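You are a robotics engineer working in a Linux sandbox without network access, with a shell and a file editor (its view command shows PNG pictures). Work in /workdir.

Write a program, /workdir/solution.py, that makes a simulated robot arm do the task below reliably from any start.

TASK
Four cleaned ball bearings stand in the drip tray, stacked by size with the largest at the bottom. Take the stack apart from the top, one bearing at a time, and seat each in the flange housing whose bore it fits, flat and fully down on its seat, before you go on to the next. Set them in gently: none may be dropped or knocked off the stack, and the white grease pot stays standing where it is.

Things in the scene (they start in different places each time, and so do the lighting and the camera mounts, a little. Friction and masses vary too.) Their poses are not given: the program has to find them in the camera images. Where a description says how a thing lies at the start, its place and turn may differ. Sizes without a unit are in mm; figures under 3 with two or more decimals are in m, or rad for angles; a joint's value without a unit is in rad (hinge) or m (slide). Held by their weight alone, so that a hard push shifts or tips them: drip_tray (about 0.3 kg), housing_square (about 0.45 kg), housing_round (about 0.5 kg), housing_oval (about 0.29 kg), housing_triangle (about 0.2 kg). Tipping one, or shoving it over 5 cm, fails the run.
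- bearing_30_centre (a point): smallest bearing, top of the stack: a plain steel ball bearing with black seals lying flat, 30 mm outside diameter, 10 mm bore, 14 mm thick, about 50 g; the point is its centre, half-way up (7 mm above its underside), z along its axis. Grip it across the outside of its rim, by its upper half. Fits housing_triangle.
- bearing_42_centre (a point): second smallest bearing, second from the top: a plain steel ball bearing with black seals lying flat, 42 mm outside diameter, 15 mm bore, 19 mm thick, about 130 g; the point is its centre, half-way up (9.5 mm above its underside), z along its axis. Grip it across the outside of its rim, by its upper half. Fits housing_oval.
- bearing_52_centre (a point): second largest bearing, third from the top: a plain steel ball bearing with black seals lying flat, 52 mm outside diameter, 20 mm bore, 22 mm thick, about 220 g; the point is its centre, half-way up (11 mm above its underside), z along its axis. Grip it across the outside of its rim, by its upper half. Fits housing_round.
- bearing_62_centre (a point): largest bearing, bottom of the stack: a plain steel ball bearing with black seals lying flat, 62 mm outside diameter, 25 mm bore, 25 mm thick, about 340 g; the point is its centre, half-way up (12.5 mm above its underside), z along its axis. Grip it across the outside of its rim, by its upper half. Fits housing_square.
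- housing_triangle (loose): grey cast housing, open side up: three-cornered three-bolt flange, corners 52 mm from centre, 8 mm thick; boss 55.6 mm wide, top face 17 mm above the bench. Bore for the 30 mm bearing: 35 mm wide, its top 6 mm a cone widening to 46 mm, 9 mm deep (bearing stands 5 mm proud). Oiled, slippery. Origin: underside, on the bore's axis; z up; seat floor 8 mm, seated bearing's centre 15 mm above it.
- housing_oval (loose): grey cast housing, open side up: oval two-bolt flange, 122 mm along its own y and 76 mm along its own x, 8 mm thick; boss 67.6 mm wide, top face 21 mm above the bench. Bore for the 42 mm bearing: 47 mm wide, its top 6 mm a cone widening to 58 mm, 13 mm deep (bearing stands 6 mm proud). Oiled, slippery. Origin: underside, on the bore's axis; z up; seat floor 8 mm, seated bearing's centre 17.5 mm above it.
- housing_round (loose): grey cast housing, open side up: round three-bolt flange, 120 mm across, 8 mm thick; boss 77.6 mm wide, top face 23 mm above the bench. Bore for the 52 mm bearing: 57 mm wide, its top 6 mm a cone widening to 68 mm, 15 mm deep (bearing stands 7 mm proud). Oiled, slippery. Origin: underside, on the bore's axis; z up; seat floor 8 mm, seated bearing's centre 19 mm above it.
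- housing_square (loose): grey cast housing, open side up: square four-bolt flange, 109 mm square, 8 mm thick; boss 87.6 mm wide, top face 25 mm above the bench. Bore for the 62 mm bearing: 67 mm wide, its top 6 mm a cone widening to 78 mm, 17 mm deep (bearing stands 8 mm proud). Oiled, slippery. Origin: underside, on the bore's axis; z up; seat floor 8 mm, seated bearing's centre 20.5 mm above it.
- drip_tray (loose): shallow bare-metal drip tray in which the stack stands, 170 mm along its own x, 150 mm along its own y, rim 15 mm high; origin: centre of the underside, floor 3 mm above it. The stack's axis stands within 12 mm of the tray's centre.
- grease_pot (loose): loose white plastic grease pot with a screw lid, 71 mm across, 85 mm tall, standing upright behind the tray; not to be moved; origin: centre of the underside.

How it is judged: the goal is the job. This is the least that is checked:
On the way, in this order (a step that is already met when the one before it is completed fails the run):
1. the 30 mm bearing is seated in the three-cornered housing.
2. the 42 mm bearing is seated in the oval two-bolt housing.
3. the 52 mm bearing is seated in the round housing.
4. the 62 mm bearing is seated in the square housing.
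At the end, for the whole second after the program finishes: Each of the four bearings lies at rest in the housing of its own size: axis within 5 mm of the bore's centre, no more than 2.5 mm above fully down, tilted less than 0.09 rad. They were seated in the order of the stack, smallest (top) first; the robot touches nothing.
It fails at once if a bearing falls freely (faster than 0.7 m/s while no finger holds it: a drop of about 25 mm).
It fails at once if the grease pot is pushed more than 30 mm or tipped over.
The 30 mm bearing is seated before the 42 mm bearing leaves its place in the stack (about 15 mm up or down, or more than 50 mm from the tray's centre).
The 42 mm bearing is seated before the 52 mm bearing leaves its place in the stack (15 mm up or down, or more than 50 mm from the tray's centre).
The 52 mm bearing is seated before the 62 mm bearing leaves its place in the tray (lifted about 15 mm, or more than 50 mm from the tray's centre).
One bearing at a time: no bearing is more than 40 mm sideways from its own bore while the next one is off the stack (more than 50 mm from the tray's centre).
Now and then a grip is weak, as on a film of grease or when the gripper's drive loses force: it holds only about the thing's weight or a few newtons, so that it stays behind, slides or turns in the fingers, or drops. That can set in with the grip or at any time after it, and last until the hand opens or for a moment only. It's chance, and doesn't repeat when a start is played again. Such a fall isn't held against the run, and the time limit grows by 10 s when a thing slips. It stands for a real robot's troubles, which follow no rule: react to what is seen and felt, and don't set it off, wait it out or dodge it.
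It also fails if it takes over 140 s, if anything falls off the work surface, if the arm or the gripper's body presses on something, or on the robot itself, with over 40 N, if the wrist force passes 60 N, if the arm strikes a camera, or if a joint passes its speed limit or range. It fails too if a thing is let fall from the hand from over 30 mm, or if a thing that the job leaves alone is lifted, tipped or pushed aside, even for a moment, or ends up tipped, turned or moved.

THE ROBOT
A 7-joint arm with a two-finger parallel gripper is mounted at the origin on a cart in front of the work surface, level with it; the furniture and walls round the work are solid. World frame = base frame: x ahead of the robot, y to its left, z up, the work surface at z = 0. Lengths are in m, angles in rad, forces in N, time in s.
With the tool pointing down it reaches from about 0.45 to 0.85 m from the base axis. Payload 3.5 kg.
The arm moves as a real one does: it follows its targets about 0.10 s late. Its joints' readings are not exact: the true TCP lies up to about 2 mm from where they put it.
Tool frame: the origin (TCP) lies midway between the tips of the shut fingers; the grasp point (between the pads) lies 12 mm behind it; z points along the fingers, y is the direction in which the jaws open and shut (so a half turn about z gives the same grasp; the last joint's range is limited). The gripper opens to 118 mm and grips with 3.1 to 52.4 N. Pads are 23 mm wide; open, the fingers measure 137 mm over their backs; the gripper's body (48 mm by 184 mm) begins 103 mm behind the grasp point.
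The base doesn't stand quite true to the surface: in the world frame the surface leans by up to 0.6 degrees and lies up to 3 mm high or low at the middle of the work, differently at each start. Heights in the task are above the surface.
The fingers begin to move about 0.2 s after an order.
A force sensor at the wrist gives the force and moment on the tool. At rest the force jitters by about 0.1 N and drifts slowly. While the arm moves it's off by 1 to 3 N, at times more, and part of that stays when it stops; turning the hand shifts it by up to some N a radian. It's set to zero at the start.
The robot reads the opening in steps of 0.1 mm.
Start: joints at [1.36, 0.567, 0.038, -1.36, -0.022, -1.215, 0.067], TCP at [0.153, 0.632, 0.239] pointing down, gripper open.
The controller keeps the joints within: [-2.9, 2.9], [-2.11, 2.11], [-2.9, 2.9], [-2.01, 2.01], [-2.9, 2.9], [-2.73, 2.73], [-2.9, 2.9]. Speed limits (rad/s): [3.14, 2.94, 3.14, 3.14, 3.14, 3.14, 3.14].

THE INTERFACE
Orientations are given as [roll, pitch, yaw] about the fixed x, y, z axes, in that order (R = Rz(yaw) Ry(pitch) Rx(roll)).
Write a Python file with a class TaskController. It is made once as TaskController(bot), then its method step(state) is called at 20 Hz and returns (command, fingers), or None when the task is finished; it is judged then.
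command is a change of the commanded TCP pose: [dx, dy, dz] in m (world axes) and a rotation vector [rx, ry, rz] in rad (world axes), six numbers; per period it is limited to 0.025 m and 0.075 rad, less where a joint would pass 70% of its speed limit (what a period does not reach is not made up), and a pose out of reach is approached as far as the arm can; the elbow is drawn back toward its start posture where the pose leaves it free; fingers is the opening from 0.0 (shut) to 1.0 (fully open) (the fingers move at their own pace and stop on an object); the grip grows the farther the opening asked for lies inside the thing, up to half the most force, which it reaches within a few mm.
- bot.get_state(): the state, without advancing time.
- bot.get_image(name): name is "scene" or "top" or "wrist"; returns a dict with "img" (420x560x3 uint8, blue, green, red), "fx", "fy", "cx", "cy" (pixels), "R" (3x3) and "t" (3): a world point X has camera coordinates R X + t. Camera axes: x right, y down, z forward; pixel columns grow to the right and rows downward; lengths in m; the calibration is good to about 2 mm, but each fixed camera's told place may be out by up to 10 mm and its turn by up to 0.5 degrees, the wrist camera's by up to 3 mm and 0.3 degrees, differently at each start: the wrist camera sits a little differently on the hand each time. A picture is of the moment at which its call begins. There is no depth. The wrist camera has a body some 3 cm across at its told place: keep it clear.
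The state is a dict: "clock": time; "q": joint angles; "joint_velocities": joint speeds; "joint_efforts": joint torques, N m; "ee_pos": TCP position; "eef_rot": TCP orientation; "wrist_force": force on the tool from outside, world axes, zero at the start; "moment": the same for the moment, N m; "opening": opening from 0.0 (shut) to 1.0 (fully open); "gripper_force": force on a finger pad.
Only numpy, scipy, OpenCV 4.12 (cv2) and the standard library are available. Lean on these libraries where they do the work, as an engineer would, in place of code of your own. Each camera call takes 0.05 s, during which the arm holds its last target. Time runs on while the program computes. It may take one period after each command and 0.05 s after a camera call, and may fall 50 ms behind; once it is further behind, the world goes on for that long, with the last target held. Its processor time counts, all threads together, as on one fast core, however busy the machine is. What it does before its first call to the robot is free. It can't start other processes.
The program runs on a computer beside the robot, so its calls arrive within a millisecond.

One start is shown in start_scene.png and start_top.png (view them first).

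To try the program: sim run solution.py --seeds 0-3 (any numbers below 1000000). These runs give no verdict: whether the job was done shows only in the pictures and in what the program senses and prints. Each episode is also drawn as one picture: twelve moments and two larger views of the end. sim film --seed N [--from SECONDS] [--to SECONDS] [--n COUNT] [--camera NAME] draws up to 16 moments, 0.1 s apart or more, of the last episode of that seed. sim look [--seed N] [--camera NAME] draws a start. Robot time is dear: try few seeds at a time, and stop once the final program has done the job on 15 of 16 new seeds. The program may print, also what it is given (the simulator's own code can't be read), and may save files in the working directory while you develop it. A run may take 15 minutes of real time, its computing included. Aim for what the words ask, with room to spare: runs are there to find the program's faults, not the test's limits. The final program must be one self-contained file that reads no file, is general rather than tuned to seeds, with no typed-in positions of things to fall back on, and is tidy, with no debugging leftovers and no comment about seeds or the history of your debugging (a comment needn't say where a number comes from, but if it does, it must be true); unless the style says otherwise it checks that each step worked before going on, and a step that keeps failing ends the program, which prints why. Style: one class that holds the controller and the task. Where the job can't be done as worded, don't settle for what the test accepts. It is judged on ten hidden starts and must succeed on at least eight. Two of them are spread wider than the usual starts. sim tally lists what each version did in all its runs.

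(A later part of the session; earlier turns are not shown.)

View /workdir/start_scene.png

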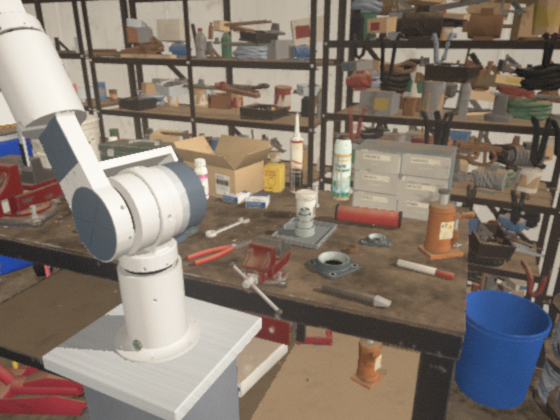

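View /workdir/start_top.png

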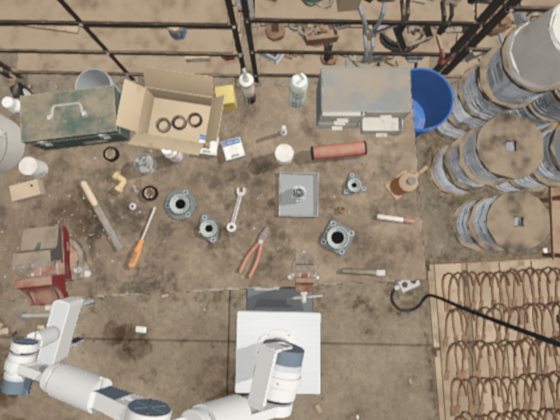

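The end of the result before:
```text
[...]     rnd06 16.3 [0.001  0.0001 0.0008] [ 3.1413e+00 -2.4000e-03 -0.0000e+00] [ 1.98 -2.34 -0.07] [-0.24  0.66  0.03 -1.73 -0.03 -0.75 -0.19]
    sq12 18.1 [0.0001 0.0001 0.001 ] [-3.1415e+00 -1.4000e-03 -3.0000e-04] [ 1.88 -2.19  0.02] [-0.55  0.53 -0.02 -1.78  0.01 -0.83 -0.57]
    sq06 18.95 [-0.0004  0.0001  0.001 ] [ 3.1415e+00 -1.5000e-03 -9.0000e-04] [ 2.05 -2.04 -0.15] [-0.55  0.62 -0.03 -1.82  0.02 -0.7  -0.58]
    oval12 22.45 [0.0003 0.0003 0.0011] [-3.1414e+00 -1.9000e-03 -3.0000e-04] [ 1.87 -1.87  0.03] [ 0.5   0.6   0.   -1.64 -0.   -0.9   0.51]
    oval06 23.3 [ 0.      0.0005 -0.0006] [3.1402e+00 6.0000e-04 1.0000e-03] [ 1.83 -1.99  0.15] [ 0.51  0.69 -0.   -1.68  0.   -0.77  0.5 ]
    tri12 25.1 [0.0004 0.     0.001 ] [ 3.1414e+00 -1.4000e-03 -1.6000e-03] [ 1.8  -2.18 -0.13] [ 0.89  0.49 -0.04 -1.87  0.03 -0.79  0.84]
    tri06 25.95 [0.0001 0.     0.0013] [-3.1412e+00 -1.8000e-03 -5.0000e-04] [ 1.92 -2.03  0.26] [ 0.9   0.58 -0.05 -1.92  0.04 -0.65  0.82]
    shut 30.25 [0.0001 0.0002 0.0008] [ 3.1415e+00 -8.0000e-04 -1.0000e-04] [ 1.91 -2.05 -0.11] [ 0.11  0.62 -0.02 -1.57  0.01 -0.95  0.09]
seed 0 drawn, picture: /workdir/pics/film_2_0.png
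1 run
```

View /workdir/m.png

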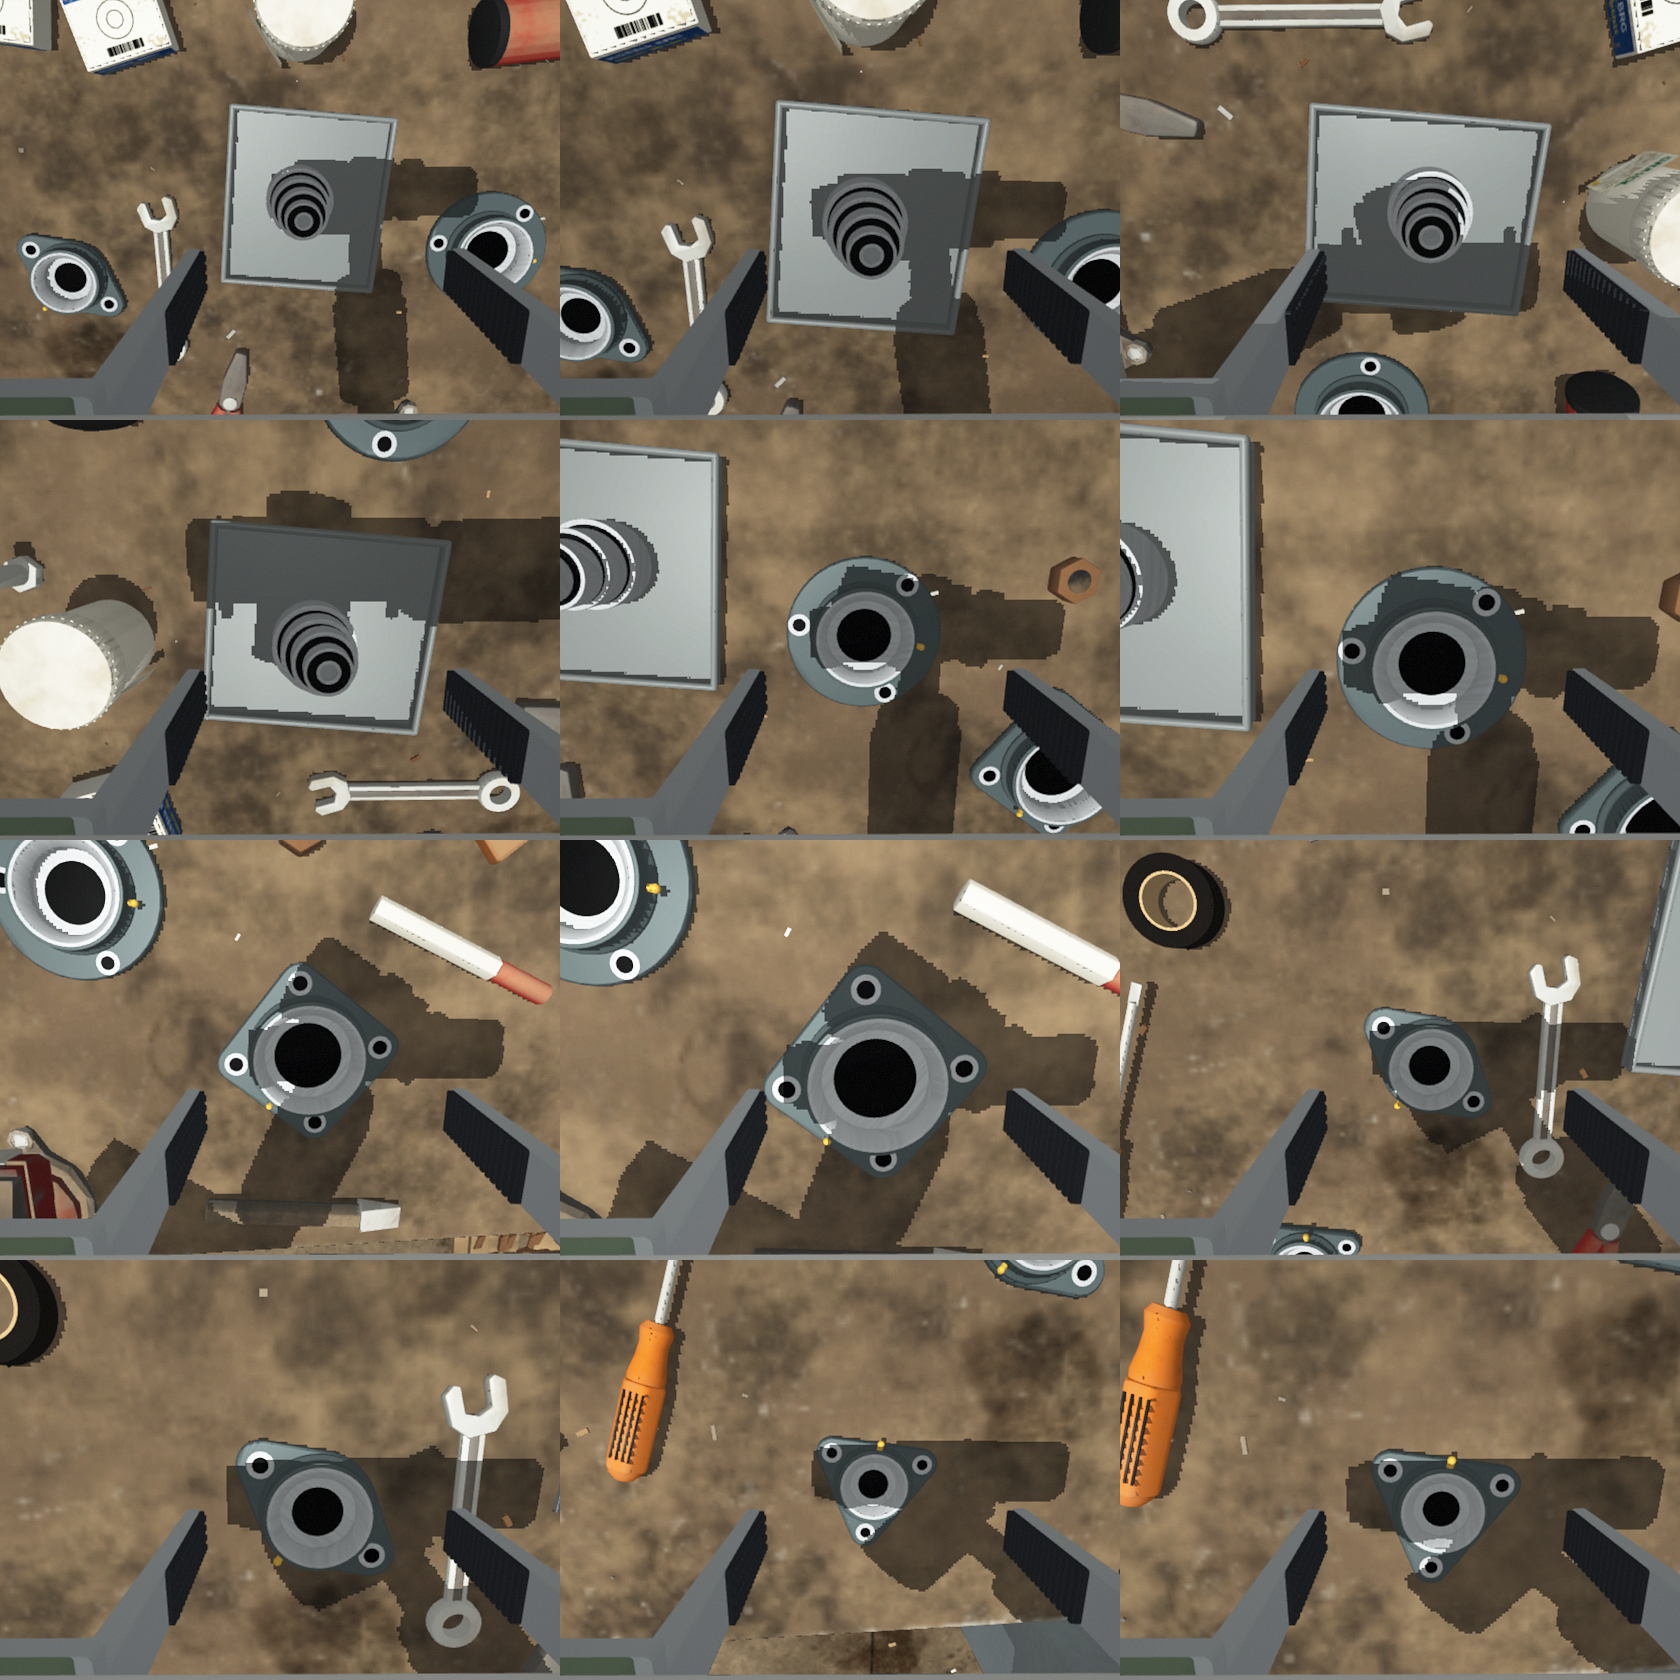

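```bash
cd /workdir; python3 -c "
import pickle,cv2,numpy as np
log,ims=pickle.load(open('data/p1.pkl','rb'))
D={i[0]:i[2]['img'] for i in ims}
def cr(n,u,v,h=70): return cv2.resize(D[n][v-h:v+h,u-h:u+h],(630,630),interpolation=cv2.INTER_CUBIC)
c=[cr('stack12',308,232),cr('stack12_90',310,220),cr('rnd06',313,250,90),cr('tri06',322,250),cr('rnd12',10+70,150),cr('shut',320,270,110)]
cv2.imwrite('m.png',np.vstack([np.hstack(c[i:i+3]) for i in range(0,6,3)]))
from scipy.spatial.transform import Rotation as Rot
for t,st,c in ims:
    R=Rot.from_euler('xyz',st['eef_rot']).as_matrix(); o=-c['R'].T@c['t']
    print(t,(R.T@(o-st['ee_pos'])*1000).round(2),Rot.from_matrix(R.T@c['R'].T).as_rotvec().round(4))
for st,p,f in log[-42:]: print(round(st['clock'],2),f,round(st['opening']*118,2),st['gripper_force'],st['wrist_force'].round(2))
"
```

View /workdir/m.png

```text
stack20 [  73.58  -21.77 -183.57] [-0.194  -0.1932  1.5613]
stack12 [  73.59  -21.77 -183.57] [-0.194  -0.1932  1.5613]
stack12_90 [  73.58  -21.77 -183.57] [-0.194  -0.1932  1.5613]
stack12_-90 [  73.58  -21.77 -183.57] [-0.194  -0.1932  1.5613]
rnd12 [  73.59  -21.77 -183.57] [-0.194  -0.1932  1.5613]
rnd06 [  73.59  -21.77 -183.57] [-0.194  -0.1932  1.5613]
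sq12 [  73.58  -21.77 -183.57] [-0.194  -0.1932  1.5613]
sq06 [  73.59  -21.77 -183.57] [-0.194  -0.1932  1.5613]
oval12 [  73.59  -21.77 -183.57] [-0.194  -0.1932  1.5613]
oval06 [  73.58  -21.77 -183.57] [-0.194  -0.1932  1.5613]
tri12 [  73.59  -21.77 -183.57] [-0.194  -0.1932  1.5613]
tri06 [  73.59  -21.77 -183.57] [-0.194  -0.1932  1.5613]
shut [  73.58  -21.77 -183.57] [-0.194  -0.1932  1.5613]
28.2 1.0 118.05 0.0 [ 1.47 -2.51 -0.14]
28.25 1.0 118.05 0.0 [ 1.6  -2.86 -0.54]
28.3 1.0 118.05 0.0 [ 1.81 -1.94  0.26]
28.35 1.0 118.05 0.0 [ 2.07 -2.19 -0.22]
28.4 0 118.05 0.0 [ 2.   -2.58  0.26]
28.45 0 118.05 0.0 [ 1.77 -2.3  -0.02]
28.5 0 118.05 0.0 [ 1.65 -2.41  0.07]
28.55 0 118.05 0.0 [ 1.87 -2.19 -0.19]
28.6 0 112.93 0.0 [ 2.12 -2.08 -0.3 ]
28.65 0 103.65 0.0 [ 2.2  -2.18  0.02]
28.7 0 92.78 0.0 [ 2.06 -2.07  0.08]
28.75 0 81.55 0.0 [ 1.76 -2.09 -0.01]
28.8 0 69.95 0.0 [ 2.06 -2.09  0.07]
28.85 0 58.48 0.0 [ 2.   -2.1  -0.08]
28.9 0 46.88 0.0 [ 1.89 -2.18  0.01]
28.95 0 35.28 0.0 [ 2.   -1.92  0.  ]
29.0 0 23.68 0.0 [ 2.18 -2.07  0.18]
29.05 0 11.96 0.0 [ 1.78 -1.94  0.1 ]
29.1 0 4.15 0.0 [ 1.9  -2.04  0.08]
29.15 0 1.46 0.0 [ 2.04 -2.21  0.02]
29.2 0 0.49 0.0 [ 1.92 -2.29  0.1 ]
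29.25 0 0.49 0.0 [ 1.69 -2.01  0.02]
29.3 0 0.49 0.0 [ 1.9  -2.1  -0.06]
29.35 0 0.49 0.0 [ 1.97 -2.02  0.3 ]
29.4 0 0.49 0.0 [ 1.87 -2.19  0.06]
29.45 0 0.49 0.0 [ 1.79 -2.03 -0.02]
29.5 0 0.49 0.0 [ 1.87 -1.85  0.1 ]
29.55 0 0.49 0.0 [ 1.87 -2.04 -0.13]
29.6 0 0.49 0.0 [ 1.84 -2.09 -0.07]
29.65 0 0.49 0.0 [ 1.94 -2.05 -0.25]
29.7 0 0.49 0.0 [ 2.   -2.12 -0.24]
29.75 0 0.49 0.0 [ 2.01 -1.91 -0.04]
29.8 0 0.49 0.0 [ 1.78 -2.07  0.05]
29.85 0 0.49 0.0 [ 2.06 -1.89 -0.19]
29.9 0 0.49 0.0 [ 2.1  -1.89 -0.37]
29.95 0 0.49 0.0 [ 1.9  -1.89 -0.26]
30.0 0 0.49 0.0 [ 2.02 -2.02 -0.27]
30.05 0 0.49 0.0 [ 1.97 -2.01 -0.17]
30.1 0 0.49 0.0 [ 1.8  -2.33  0.27]
30.15 0 0.49 0.0 [ 1.75 -2.27  0.16]
30.2 0 0.49 0.0 [ 1.94 -2.2  -0.02]
30.25 0 0.49 0.0 [ 1.91 -2.05 -0.11]
```

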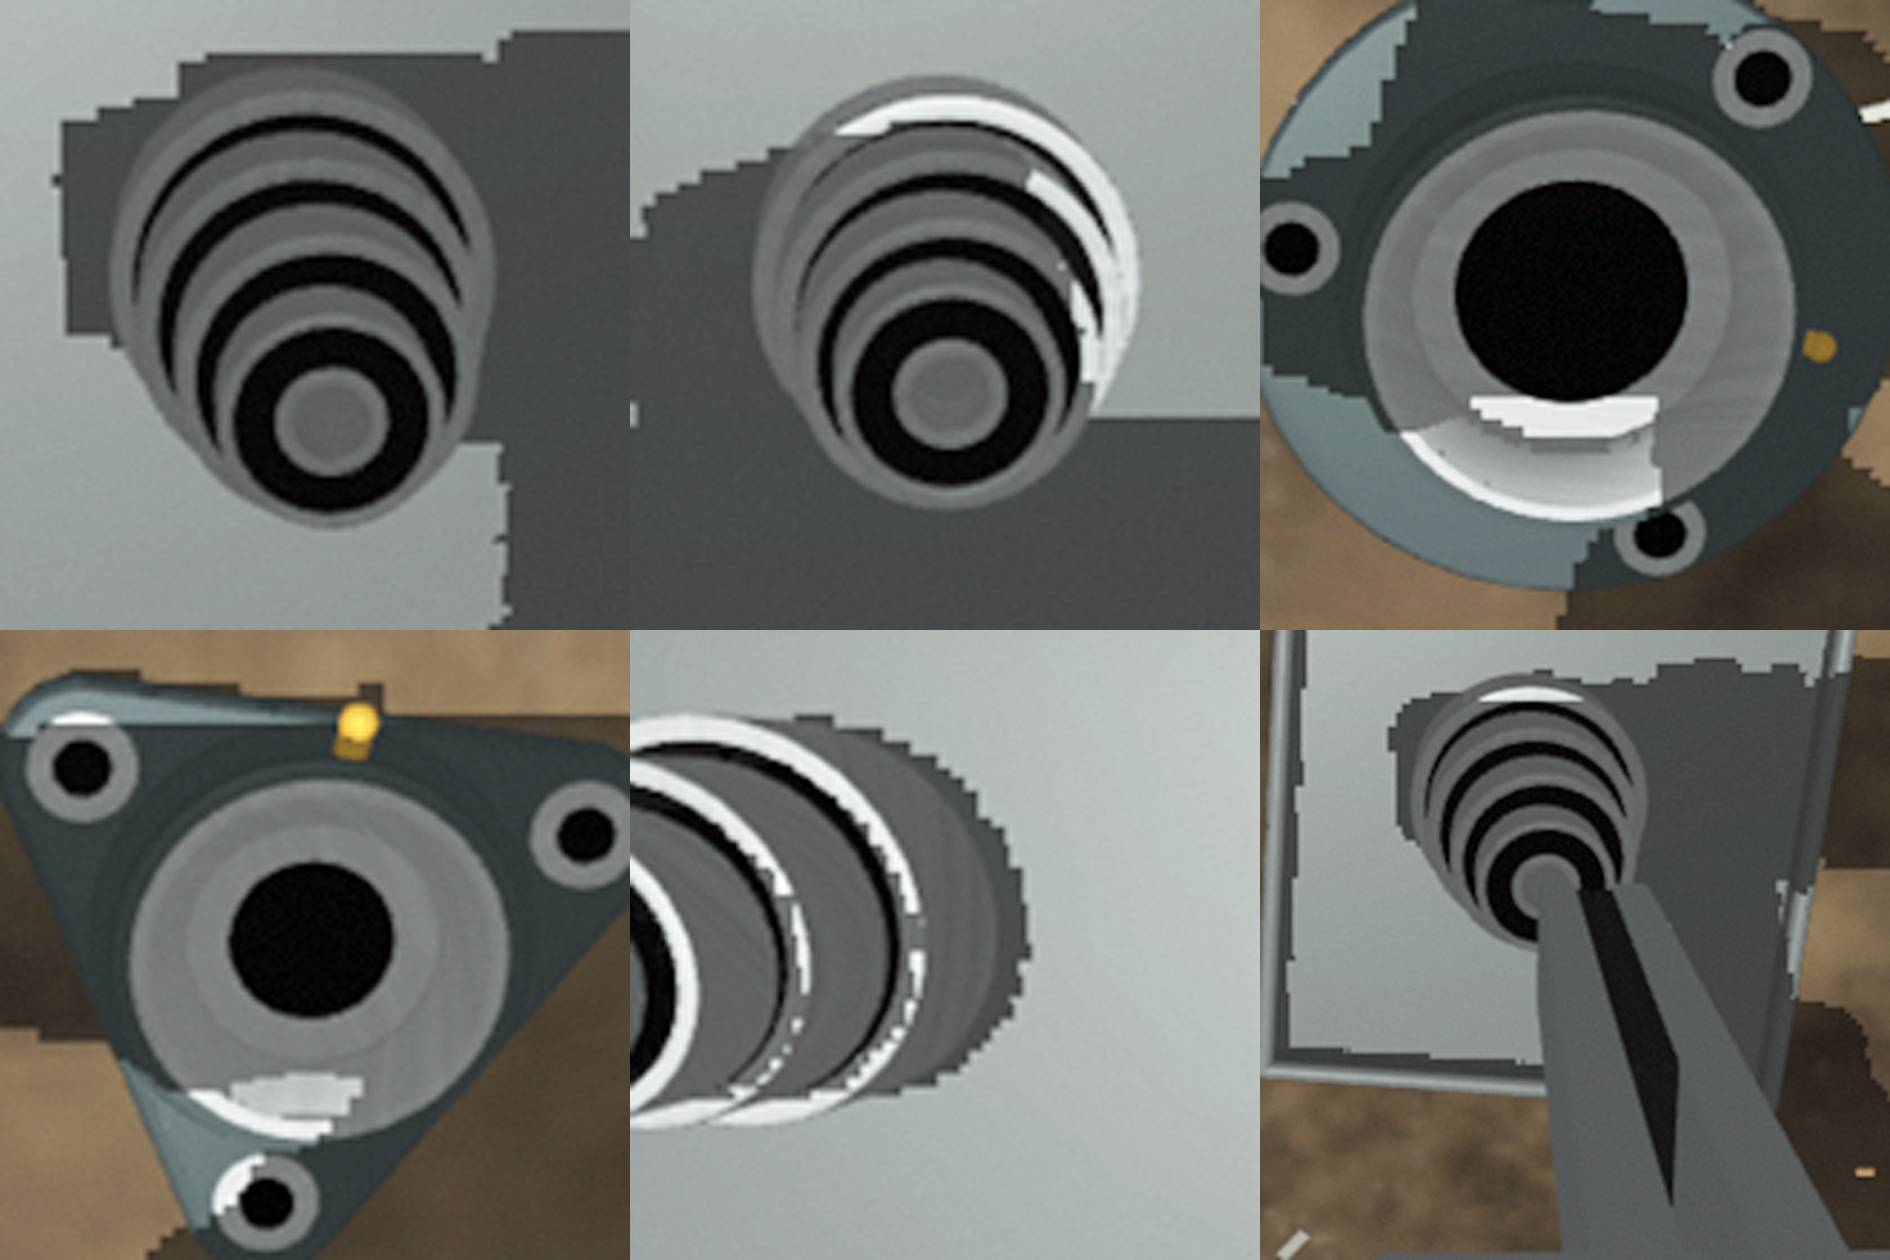

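```bash
cd /workdir; cat > dev/an1.py <<'E'
import pickle,cv2,numpy as np
from scipy.ndimage import map_coordinates
from scipy.optimize import least_squares
from scipy.spatial.transform import Rotation as Rot
log,ims=pickle.load(open('data/p1.pkl','rb'))
def edges(img):
    g=img.astype(np.float32).mean(2)
    m=(g<32).astype(np.uint8)
    cs,h=cv2.findContours(m,cv2.RETR_CCOMP,cv2.CHAIN_APPROX_NONE)
    out=[]
    for c,hh in zip(cs,h[0]):
        if len(c)<20: continue
        (u,v),(a,b),ang=cv2.fitEllipse(c)
        if min(a,b)/max(a,b)<.7 or abs(cv2.contourArea(c)/(np.pi*a*b/4)-1)>.06: continue
        th=np.linspace(0,2*np.pi,72,endpoint=False); A=np.radians(ang); Rm=np.array([[np.cos(A),-np.sin(A)],[np.sin(A),np.cos(A)]])
        P=(np.c_[a/2*np.cos(th),b/2*np.sin(th)])@Rm.T; n=P/np.linalg.norm(P,axis=1)[:,None]; P=P+[u,v]
        if hh[3]>=0: n=-n
        s=np.linspace(-2,2.5,19); Q=P[:,None]+n[:,None]*s[None,:,None]
        pr=map_coordinates(g,[Q[...,1],Q[...,0]],order=1)
        lo=pr[:,:2].mean(1);hi=pr[:,-3:].max(1);mid=(lo+hi)/2
        k=np.argmax(pr>mid[:,None],1).clip(1); i=np.arange(72)
        t=s[k-1]+(mid-pr[i,k-1])/(pr[i,k]-pr[i,k-1]+1e-6)*.25
        out.append((hh[3]>=0,P+n*t[:,None],lo.mean(),np.median(hi)))
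    return out
def plane(c,P,z,R=None,o=None):
    if R is None: R=c['R'];o=-R.T@c['t']
    r=np.c_[(P[:,0]-c['cx'])/c['fx'],(P[:,1]-c['cy'])/c['fy'],np.ones(len(P))]@R
    return (o+r*((z-o[2])/r[:,2])[:,None])[:,:2]
def circ(X):
    s=np.linalg.lstsq(np.c_[2*X,np.ones(len(X))],(X**2).sum(1),rcond=None)[0]; r=np.sqrt(s[2]+s[:2]@s[:2]); return s[:2],r,np.std(np.linalg.norm(X-s[:2],axis=1))
if __name__=='__main__':
  for t,st,c in ims:
    for hole,P,lo,hi in edges(c['img']):
        ce,r,e=circ(plane(c,P,.083 if t[:2] in('st','sh') and np.linalg.norm(P.mean(0)-[308,235])<40 else .008))
        print(t,hole,P.mean(0).round(),(ce*1000).round(2),round(r*2000,2),round(e*1000,3),round(lo),round(hi))
E
python3 dev/an1.py
```

```text
stack20 False [109. 304.] [500.3  231.68] 9.77 0.117 11 223
stack20 False [ 70. 277.] [530.   267.81] 32.14 0.077 11 218
stack20 False [ 30. 249.] [559.93 303.86] 9.9 0.109 11 224
stack20 False [438. 243.] [ 567.59 -104.52] 9.57 0.078 7 222
stack20 False [489. 248.] [ 562.12 -155.88] 37.43 2.037 10 192
stack20 False [303. 221.] [610.71  35.05] 25.79 0.061 9 117
stack20 True [303. 221.] [610.64  35.08] 15.01 0.055 10 115
stack12 False [ 69. 348.] [499.9  231.62] 9.96 0.097 7 217
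stack12 False [ 20. 315.] [529.75 267.92] 32.3 0.666 7 206
stack12 False [538. 274.] [ 669.75 -141.85] 220.1 13.687 16 94
stack12 False [311. 255.] [610.78  34.25] 25.92 0.057 8 112
stack12 True [311. 255.] [610.72  34.21] 15.04 0.056 8 110
stack12 False [538.  25.] [ 747.78 -118.25] 39.72 7.262 15 23
stack12_90 False [250. 366.] [ 569.63 -108.54] 9.76 0.079 5 221
stack12_90 False [311. 237.] [613.62  31.91] 25.86 0.05 9 114
stack12_90 True [311. 237.] [613.63  31.83] 15.01 0.044 8 114
stack12_-90 False [328. 252.] [613.01  37.52] 25.94 0.057 9 115
stack12_-90 True [328. 252.] [612.97  37.58] 15.09 0.06 9 115
stack12_-90 False [384.  24.] [ 569.97 -102.8 ] 9.73 0.06 19 229
rnd12 False [429. 356.] [ 436.72 -263.83] 10.63 0.072 5 224
rnd12 False [325. 272.] [ 513.21 -172.65] 9.64 0.079 11 228
rnd12 False [239. 205.] [ 569.21 -104.88] 9.68 0.065 29 239
rnd12 False [303. 215.] [ 560.73 -154.94] 42.02 0.151 6 119
rnd12 False [347. 165.] [ 600.08 -187.41] 9.94 0.136 7 120
rnd06 False [337. 312.] [ 513.16 -173.27] 9.83 0.219 4 122
rnd06 False [231. 231.] [ 569.22 -105.35] 10.04 0.121 5 124
rnd06 False [312. 243.] [ 560.82 -155.6 ] 42.02 0.088 6 125
rnd06 False [366. 182.] [ 600.03 -187.99] 9.84 0.052 6 125
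sq12 False [314. 282.] [ 389.58 -326.49] 10.68 0.087 5 131
sq12 False [236. 224.] [ 438.55 -264.07] 10.52 0.062 28 246
sq12 False [379. 207.] [ 452.19 -375.4 ] 10.75 0.062 6 135
sq12 False [307. 215.] [ 445.42 -319.82] 51.73 0.08 8 134
sq12 False [300. 143.] [ 501.19 -313.2 ] 10.87 0.094 13 139
sq06 False [226. 249.] [ 438.44 -264.71] 10.83 0.076 13 145
sq06 False [404. 228.] [ 452.17 -376.05] 10.82 0.06 6 142
sq06 False [315. 238.] [ 445.35 -320.47] 51.78 0.077 7 144
sq06 False [306. 149.] [ 501.08 -313.91] 10.83 0.044 13 148
sq06 False [ 64. 124.] [ 515.82 -172.41] 9.8 0.058 32 251
sq06 False [-62. 103.] [ 1023.68 -1452.5 ] 2747.87 12.735 22 185
oval12 False [353. 261.] [499.93 226.05] 9.91 0.079 5 129
oval12 False [309. 225.] [529.74 261.79] 32.12 0.064 6 127
oval12 False [263. 188.] [559.58 297.45] 9.76 0.067 18 212
oval12 False [53. 61.] [649.55 445.28] 68.14 1.543 23 96
oval12 True [47. 60.] [650.58 449.12] 40.38 0.096 30 208
oval06 False [371. 295.] [499.87 225.41] 9.97 0.05 4 129
oval06 False [317. 251.] [529.82 261.2 ] 32.24 0.064 6 128
oval06 False [260. 205.] [559.79 297.02] 9.93 0.073 14 136
tri12 False [305. 272.] [309.78 371.42] 7.77 0.083 15 239
tri12 False [313. 224.] [350.13 365.85] 23.09 0.071 6 130
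tri12 False [362. 205.] [365.5  328.32] 7.84 0.071 7 131
tri12 False [271. 192.] [375.08 397.93] 7.94 0.11 10 132
tri12 False [524.  12.] [500.99 223.35] 9.77 0.058 8 232
tri06 False [311. 307.] [309.72 371.02] 8.07 0.091 4 131
tri06 False [321. 248.] [350.24 365.41] 23.17 0.053 5 130
tri06 False [382. 225.] [365.67 327.7 ] 7.99 0.047 6 130
tri06 False [270. 210.] [375.28 397.54] 7.99 0.054 7 131
shut False [ 75. 341.] [499.88 231.41] 9.99 0.084 8 211
shut False [ 28. 309.] [529.71 267.7 ] 32.33 0.082 7 202
shut False [470. 268.] [ 567.48 -105.4 ] 9.7 0.064 5 211
shut False [528. 277.] [ 559.2  -155.01] 41.43 0.129 5 206
shut False [532.  26.] [747.38 -91.23] 91.09 15.593 19 36
```

```bash
cd /workdir; cat > dev/an2.py <<'E'
import sys; sys.path.insert(0,'dev')
from an1 import *
obs=[];objs=[]
for k,(t,st,c) in enumerate(ims):
    for hole,P,lo,hi in edges(c['img']):
        z=.083 if t[:2] in('st','sh') and np.linalg.norm(P.mean(0)-[308,235])<40 else .008
        ce,r,e=circ(plane(c,P,z))
        if e>.00015 or (hole and z<.05): continue
        for j,o in enumerate(objs):
            if np.linalg.norm(o[:2]-ce)<.012 and abs(o[3]-r)<.002: break
        else: objs.append(np.r_[ce,z,r]); j=len(objs)-1
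        obs.append((k,j,P[::3]))
objs=np.array(objs); n=len(objs)
def res(x,free):
    dm=x[:3];dr=x[3:6];f=x[6];k1=x[7]; O=x[8:8+4*n].reshape(n,4); J=x[8+4*n:].reshape(-1,3); r=[]
    for k,j,P in obs:
        t,st,c=ims[k]; Rt=Rot.from_euler('xyz',st['eef_rot']).as_matrix()
        o=-c['R'].T@c['t']+Rt@dm+J[k]; R=Rot.from_rotvec(dr).as_matrix()@c['R']
        q=(P-[c['cx'],c['cy']])/[c['fx'],c['fy']]; q=q*(1+f+k1*(q**2).sum(1))[:,None]
        d=np.c_[q,np.ones(len(q))]@R; X=(o+d*((O[j,2]-o[2])/d[:,2])[:,None])[:,:2]
        r.append((np.linalg.norm(X-O[j,:2],axis=1)-O[j,3])/.0002)
    r+= [dm/.002,dr/.004,[f/free[0],k1/free[1]],(O[:,2]-objs[:,2])/.003,J.ravel()/free[2]]
    return np.concatenate(r)
for free in [(1e-6,1e-6,1e-6),(.02,1e-6,1e-6),(.02,.1,1e-6),(.02,.1,.0005),(1e-6,.1,.0005)]:
    x0=np.r_[np.zeros(8),objs.ravel(),np.zeros(3*len(ims))]
    s=least_squares(res,x0,args=(free,),x_scale='jac')
    print(free,'cost',round(s.cost),'dm',(s.x[:3]*1000).round(2),'dr',np.degrees(s.x[3:6]).round(2),'f,k1',s.x[6:8].round(4))
    if free[2]>1e-5:
        O=s.x[8:8+4*n].reshape(n,4)*[1e3,1e3,1e3,2e3]; print(O.round(2)); print((s.x[8+4*n:].reshape(-1,3)*1000).round(2))
E
python3 dev/an2.py
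```

```text
(1e-06, 1e-06, 1e-06) cost 321 dm [ 1.08 -2.62  2.92] dr [-0.16 -0.55  0.44] f,k1 [-0.  0.]
(0.02, 1e-06, 1e-06) cost 271 dm [ 1.89 -2.65  0.69] dr [-0.12 -0.55  0.43] f,k1 [-0.0089 -0.    ]
(0.02, 0.1, 1e-06) cost 271 dm [ 1.9  -2.66  0.66] dr [-0.12 -0.55  0.43] f,k1 [-0.009  -0.0003]
(0.02, 0.1, 0.0005) cost 119 dm [ 1.89 -2.18  2.12] dr [-0.   -0.44  0.42] f,k1 [-0.004  0.003]
[[ 503.75  226.54    9.73    9.73]
 [ 532.99  262.06   10.17   31.56]
 [ 562.17  297.33   10.65    9.64]
 [ 571.55 -105.16    7.8     9.66]
 [ 613.47   34.37   82.47   25.64]
 [ 613.47   34.36   82.67   14.87]
 [ 440.28 -264.48    6.21   10.61]
 [ 516.4  -172.73    7.23    9.61]
 [ 602.83 -186.28    9.      9.77]
 [ 563.58 -154.88    7.73   41.44]
 [ 392.9  -326.77    8.16   10.57]
 [ 454.75 -375.12    6.39   10.74]
 [ 447.74 -319.79    6.88   51.37]
 [ 503.15 -312.63    8.72   10.69]
 [ 313.62  371.28    9.07    7.79]
 [ 353.16  366.05    8.2    22.85]
 [ 368.88  329.21    9.13    7.8 ]
 [ 377.67  397.95    8.58    7.84]]
[[ 0.24 -0.62  0.01]
 [-0.13 -0.31 -0.2 ]
 [ 0.31 -0.04  0.38]
 [-0.03 -0.44  0.16]
 [ 0.14  0.22 -0.29]
 [-0.03  0.38 -0.15]
 [-0.07  0.06 -0.05]
 [-0.09  0.36 -0.06]
 [-0.01  0.1   0.29]
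 [-0.51  0.18  0.04]
 [ 0.27  0.14  0.06]
 [-0.19  0.17 -0.26]
 [ 0.09 -0.22 -0.04]]
(1e-06, 0.1, 0.0005) cost 119 dm [ 1.63 -2.19  2.95] dr [-0.01 -0.44  0.42] f,k1 [-0.      0.0023]
[[ 503.74  226.61    9.99    9.73]
 [ 532.97  262.14   10.39   31.56]
 [ 562.15  297.42   10.81    9.65]
 [ 571.57 -105.2     8.05    9.66]
 [ 613.48   34.39   82.61   25.64]
 [ 613.48   34.38   82.81   14.87]
 [ 440.33 -264.53    6.55   10.61]
 [ 516.39 -172.79    7.41    9.61]
 [ 602.83 -186.35    9.09    9.77]
 [ 563.6  -154.92    7.99   41.44]
 [ 392.8  -326.85    8.16   10.58]
 [ 454.75 -375.2     6.52   10.74]
 [ 447.74 -319.84    7.04   51.39]
 [ 503.16 -312.68    8.79   10.69]
 [ 313.46  371.22    8.89    7.8 ]
 [ 353.09  365.99    8.07   22.88]
 [ 368.83  329.09    8.94    7.81]
 [ 377.66  397.94    8.51    7.85]]
[[ 0.18 -0.61 -0.27]
 [-0.12 -0.29 -0.19]
 [ 0.33 -0.03  0.36]
 [-0.01 -0.45  0.26]
 [ 0.11  0.17 -0.39]
 [-0.01  0.33 -0.07]
 [-0.09  0.02 -0.15]
 [-0.06  0.32  0.04]
 [-0.05  0.19  0.24]
 [-0.51  0.27  0.18]
 [ 0.29  0.13  0.05]
 [-0.14  0.15 -0.19]
 [ 0.09 -0.2  -0.07]]
```

```bash
cd /workdir; mkdir -p looks; time (for s in $(seq 0 79); do f=$(sim look --seed $s --camera top | awk '{print $2}'); mv $f looks/$s.png; done); ls looks | wc -l
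```

```text
80

real	3m18.529s
user	0m2.181s
sys	0m0.431s
```

```bash
cd /workdir; cat > dev/top.py <<'E'
import pickle,cv2,numpy as np,time
st,d=pickle.load(open('data/p0.pkl','rb')); C=d['top']
CELL=.003
xs=np.arange(.15,.95,CELL); ys=np.arange(-.65,.65,CELL)
def rect(c,z):
    X,Y=np.meshgrid(xs,ys,indexing='ij'); P=np.stack([X,Y,np.full_like(X,z)],-1)@c['R'].T+c['t']
    return cv2.remap(c['img'],(c['fx']*P[...,0]/P[...,2]+c['cx']).astype('f4'),(c['fy']*P[...,1]/P[...,2]+c['cy']).astype('f4'),cv2.INTER_LINEAR).astype('f4')
K={'tri':(.0228,.046,.0556),'oval':(.0316,.058,.0676),'rnd':(.0415,.068,.0776),'sq':(.0514,.078,.0876)}
def detect(c):
    im=rect(c,.01); X,Y=np.meshgrid(xs,ys,indexing='ij'); reach=np.hypot(X,Y); ok=(reach>.35)&(reach<.88)
    blue=im[...,0]; sc={}
    for k,(dd,cone,boss) in K.items():
        h=int((boss/2+.004)/CELL); g=np.arange(-h,h+1)*CELL; r=np.hypot(*np.meshgrid(g,g))
        T=np.where(r<dd/2,0.1,np.where(r<cone/2+.001,1,.5)).astype('f4'); T=cv2.GaussianBlur(T,(0,0),.8)
        s=cv2.matchTemplate(blue,T,cv2.TM_CCOEFF_NORMED); sc[k]=np.pad(s,h)*ok
    S=np.array(list(sc.values())); best=S.max(0); out=[]
    for i in range(7):
        a,b=np.unravel_index(best.argmax(),best.shape); out.append((xs[a],ys[b],list(K)[S[:,a,b].argmax()],best[a,b])); best[np.hypot(X-xs[a],Y-ys[b])<.06]=0
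    grey=(im[...,0]-im[...,2])/(im.sum(2)+30)
    grey=cv2.resize(grey,None,fx=.5,fy=.5,interpolation=cv2.INTER_AREA); h=22; g=np.arange(-h,h+1)*2*CELL; u,v=np.meshgrid(g,g,indexing='ij'); bs=None
    for a in np.radians(np.arange(0,180,10)):
        T=((abs(u*np.cos(a)+v*np.sin(a))<.085)&(abs(-u*np.sin(a)+v*np.cos(a))<.075)).astype('f4')
        s=np.pad(cv2.matchTemplate(grey,T,cv2.TM_CCOEFF_NORMED),h); bs=s if bs is None else np.maximum(bs,s)
    bs=cv2.resize(bs,ok.shape[::-1])*ok; a,b=np.unravel_index(bs.argmax(),bs.shape); t=(xs[a],ys[b],bs[a,b]); bs[np.hypot(X-xs[a],Y-ys[b])<.15]=0
    return out,t,bs.max()
if __name__=='__main__':
  allp=[];acc=[]
  for s in range(80):
    c=dict(C,img=cv2.imread(f'looks/{s}.png')); t0=time.process_time(); out,t,t2=detect(c)
    print(s,len({o[2] for o in out[:4]}),np.round([o[3] for o in out],2),np.round(t,2),round(t2,2),round(time.process_time()-t0,2)); allp+=[o[:2] for o in out[:4]]+[t[:2]]
    acc.append(rect(c,0))
  im=cv2.resize(np.mean(acc,0).astype('u1'),None,fx=4,fy=4)
  for i,(x,y) in enumerate(allp): cv2.circle(im,(int((y-ys[0])/CELL*4),int((x-xs[0])/CELL*4)),4,(0,0,255) if i%5<4 else (255,0,0),-1)
  cv2.imwrite('m.png',im[::-1,::-1]); P=np.array(allp).reshape(-1,5,2); print(P[:,:4].min((0,1)),P[:,:4].max((0,1)),P[:,4].min(0),P[:,4].max(0), np.hypot(*P[:,:4].T).min(),np.hypot(*P[:,:4].T).max())
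  np.save('data/P.npy',P)
E
python3 dev/top.py
```

View /workdir/m.png

```text
0 4 [0.89 0.87 0.76 0.76 0.7  0.67 0.62] [0.62 0.03 0.91] 0.58 0.03
1 4 [0.87 0.87 0.85 0.82 0.67 0.6  0.59] [0.61 0.07 0.93] 0.6 0.03
2 3 [0.84 0.84 0.75 0.73 0.67 0.61 0.6 ] [0.64 0.1  0.9 ] 0.55 0.03
3 3 [0.84 0.79 0.77 0.75 0.7  0.67 0.62] [ 0.56 -0.09  0.92] 0.59 0.03
4 4 [0.87 0.82 0.77 0.76 0.69 0.66 0.64] [0.51 0.   0.93] 0.6 0.03
5 3 [0.81 0.81 0.78 0.76 0.75 0.61 0.6 ] [0.59 0.   0.95] 0.59 0.03
6 4 [0.85 0.82 0.77 0.77 0.76 0.65 0.62] [ 0.67 -0.07  0.8 ] 0.58 0.03
7 4 [0.83 0.82 0.81 0.79 0.65 0.62 0.55] [0.68 0.03 0.91] 0.6 0.03
8 4 [0.85 0.83 0.8  0.75 0.75 0.7  0.63] [ 0.65 -0.07  0.86] 0.51 0.03
9 4 [0.81 0.81 0.75 0.74 0.74 0.59 0.53] [0.59 0.01 0.94] 0.56 0.03
10 4 [0.89 0.87 0.79 0.72 0.71 0.68 0.61] [0.58 0.07 0.94] 0.59 0.03
11 4 [0.85 0.81 0.81 0.78 0.73 0.63 0.63] [ 0.51 -0.04  0.89] 0.59 0.03
12 2 [0.86 0.81 0.79 0.76 0.75 0.71 0.64] [0.58 0.03 0.94] 0.59 0.03
13 4 [0.87 0.86 0.84 0.81 0.68 0.67 0.6 ] [ 0.58 -0.06  0.94] 0.6 0.03
14 4 [0.88 0.84 0.84 0.77 0.73 0.63 0.59] [0.66 0.04 0.94] 0.56 0.03
15 4 [0.87 0.79 0.77 0.76 0.74 0.65 0.6 ] [0.55 0.15 0.87] 0.55 0.03
16 4 [0.84 0.83 0.82 0.8  0.74 0.64 0.6 ] [0.6  0.01 0.95] 0.58 0.03
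17 4 [0.86 0.85 0.84 0.76 0.67 0.64 0.59] [0.58 0.07 0.91] 0.61 0.03
18 3 [0.85 0.81 0.8  0.77 0.75 0.66 0.61] [0.58 0.06 0.94] 0.63 0.02
19 3 [0.82 0.79 0.79 0.78 0.76 0.66 0.61] [ 0.56 -0.06  0.92] 0.51 0.02
20 4 [0.82 0.82 0.79 0.77 0.64 0.6  0.59] [0.64 0.12 0.86] 0.56 0.03
21 4 [0.84 0.82 0.77 0.74 0.65 0.64 0.6 ] [0.65 0.06 0.88] 0.6 0.02
22 4 [0.82 0.8  0.77 0.74 0.69 0.64 0.62] [0.5  0.01 0.93] 0.54 0.02
23 4 [0.86 0.83 0.81 0.78 0.73 0.6  0.54] [0.54 0.07 0.95] 0.58 0.03
24 4 [0.84 0.82 0.8  0.79 0.69 0.61 0.6 ] [0.62 0.03 0.92] 0.56 0.02
25 4 [0.87 0.85 0.83 0.78 0.76 0.53 0.5 ] [ 0.62 -0.1   0.92] 0.6 0.02
26 4 [0.86 0.85 0.76 0.76 0.74 0.64 0.6 ] [0.58 0.   0.89] 0.54 0.03
27 4 [0.86 0.84 0.82 0.79 0.75 0.6  0.6 ] [0.68 0.09 0.9 ] 0.62 0.02
28 4 [0.86 0.82 0.79 0.79 0.73 0.63 0.62] [0.56 0.05 0.86] 0.56 0.02
29 3 [0.87 0.85 0.83 0.82 0.82 0.72 0.6 ] [ 0.56 -0.11  0.93] 0.59 0.02
30 4 [0.82 0.82 0.8  0.78 0.74 0.6  0.55] [ 0.65 -0.01  0.93] 0.6 0.03
31 2 [0.84 0.79 0.75 0.74 0.72 0.6  0.57] [ 0.62 -0.03  0.96] 0.61 0.03
32 4 [0.84 0.82 0.79 0.78 0.72 0.67 0.62] [0.6  0.15 0.94] 0.58 0.03
33 4 [0.84 0.81 0.8  0.77 0.7  0.61 0.6 ] [ 0.5  -0.05  0.91] 0.63 0.03
34 4 [0.86 0.8  0.79 0.78 0.64 0.6  0.58] [ 0.63 -0.03  0.94] 0.52 0.03
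35 4 [0.89 0.81 0.78 0.76 0.72 0.65 0.63] [ 0.61 -0.    0.94] 0.59 0.03
36 4 [0.85 0.85 0.83 0.78 0.76 0.61 0.59] [ 0.52 -0.01  0.94] 0.6 0.02
37 4 [0.84 0.84 0.77 0.74 0.67 0.66 0.63] [ 0.55 -0.05  0.94] 0.59 0.03
38 4 [0.86 0.83 0.8  0.79 0.75 0.62 0.62] [ 0.56 -0.08  0.9 ] 0.53 0.03
39 4 [0.86 0.86 0.81 0.79 0.73 0.62 0.62] [ 0.58 -0.02  0.91] 0.59 0.03
40 3 [0.85 0.83 0.78 0.77 0.76 0.62 0.59] [ 0.51 -0.    0.94] 0.65 0.03
41 4 [0.87 0.85 0.79 0.76 0.75 0.73 0.62] [ 0.55 -0.01  0.91] 0.6 0.03
42 4 [0.83 0.79 0.78 0.75 0.74 0.63 0.6 ] [0.58 0.06 0.92] 0.63 0.03
43 4 [0.84 0.79 0.78 0.78 0.67 0.66 0.62] [0.64 0.03 0.91] 0.53 0.03
44 4 [0.87 0.86 0.81 0.81 0.69 0.59 0.57] [0.57 0.07 0.9 ] 0.62 0.03
45 4 [0.84 0.84 0.81 0.78 0.72 0.6  0.53] [0.61 0.09 0.89] 0.6 0.03
46 3 [0.85 0.84 0.81 0.77 0.76 0.59 0.58] [ 0.62 -0.04  0.91] 0.56 0.03
47 4 [0.88 0.87 0.79 0.79 0.72 0.7  0.62] [0.52 0.01 0.93] 0.61 0.03
48 4 [0.84 0.82 0.81 0.78 0.74 0.61 0.6 ] [ 0.58 -0.11  0.89] 0.6 0.03
49 4 [0.85 0.84 0.83 0.83 0.75 0.6  0.59] [0.64 0.02 0.94] 0.59 0.03
50 4 [0.86 0.85 0.76 0.7  0.66 0.6  0.58] [0.53 0.15 0.9 ] 0.54 0.03
51 4 [0.82 0.8  0.78 0.74 0.74 0.6  0.6 ] [ 0.57 -0.08  0.94] 0.54 0.03
52 4 [0.89 0.88 0.87 0.82 0.71 0.64 0.58] [0.59 0.01 0.94] 0.6 0.03
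53 4 [0.87 0.85 0.81 0.8  0.74 0.7  0.6 ] [ 0.52 -0.01  0.94] 0.58 0.03
54 4 [0.82 0.82 0.79 0.76 0.76 0.67 0.61] [ 0.53 -0.11  0.88] 0.56 0.03
55 4 [0.83 0.8  0.77 0.77 0.76 0.62 0.59] [0.69 0.04 0.94] 0.56 0.03
56 4 [0.86 0.83 0.83 0.8  0.71 0.6  0.54] [ 0.53 -0.03  0.92] 0.56 0.03
57 4 [0.87 0.84 0.82 0.81 0.73 0.67 0.62] [ 0.58 -0.05  0.89] 0.57 0.03
58 4 [0.88 0.85 0.85 0.83 0.65 0.62 0.6 ] [ 0.59 -0.    0.92] 0.58 0.03
59 4 [0.82 0.82 0.81 0.8  0.73 0.63 0.6 ] [0.6  0.03 0.94] 0.62 0.03
60 4 [0.86 0.84 0.79 0.78 0.64 0.59 0.54] [ 0.52 -0.03  0.94] 0.6 0.03
61 4 [0.8  0.79 0.78 0.77 0.73 0.63 0.62] [ 0.58 -0.06  0.87] 0.62 0.03
62 4 [0.86 0.85 0.81 0.79 0.7  0.63 0.6 ] [ 0.55 -0.03  0.94] 0.57 0.03
63 3 [0.86 0.81 0.76 0.75 0.71 0.6  0.52] [ 0.59 -0.02  0.9 ] 0.59 0.03
64 4 [0.85 0.82 0.79 0.78 0.7  0.69 0.6 ] [0.58 0.02 0.95] 0.57 0.03
65 4 [0.85 0.83 0.82 0.79 0.7  0.61 0.6 ] [ 0.63 -0.01  0.84] 0.53 0.03
66 4 [0.86 0.85 0.78 0.72 0.67 0.63 0.62] [0.61 0.12 0.95] 0.54 0.03
67 4 [0.87 0.81 0.8  0.77 0.69 0.6  0.55] [0.55 0.05 0.93] 0.53 0.03
68 4 [0.88 0.86 0.83 0.8  0.68 0.59 0.52] [0.58 0.01 0.91] 0.58 0.03
69 4 [0.84 0.83 0.81 0.77 0.69 0.66 0.6 ] [0.66 0.04 0.93] 0.6 0.03
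70 4 [0.86 0.86 0.82 0.82 0.75 0.6  0.52] [0.64 0.03 0.9 ] 0.58 0.03
71 4 [0.88 0.87 0.84 0.83 0.77 0.68 0.6 ] [ 0.56 -0.02  0.9 ] 0.57 0.03
72 4 [0.89 0.84 0.8  0.8  0.7  0.56 0.52] [ 0.65 -0.11  0.87] 0.59 0.03
73 4 [0.86 0.86 0.77 0.75 0.75 0.62 0.6 ] [0.63 0.09 0.92] 0.61 0.03
74 4 [0.86 0.85 0.85 0.8  0.74 0.62 0.6 ] [ 0.57 -0.02  0.93] 0.58 0.03
75 3 [0.82 0.81 0.75 0.72 0.72 0.64 0.62] [0.51 0.03 0.92] 0.53 0.03
76 4 [0.86 0.86 0.82 0.81 0.62 0.61 0.59] [0.56 0.04 0.88] 0.6 0.03
77 4 [0.87 0.85 0.85 0.78 0.71 0.62 0.57] [0.62 0.03 0.96] 0.59 0.03
78 4 [0.84 0.84 0.8  0.8  0.71 0.65 0.59] [ 0.51 -0.03  0.93] 0.55 0.03
79 4 [0.87 0.86 0.84 0.83 0.73 0.63 0.6 ] [0.5  0.05 0.93] 0.58 0.03
[ 0.237 -0.476] [0.708 0.445] [ 0.498 -0.11 ] [0.69  0.154] 0.44664527311950875 0.7406159598604397
```

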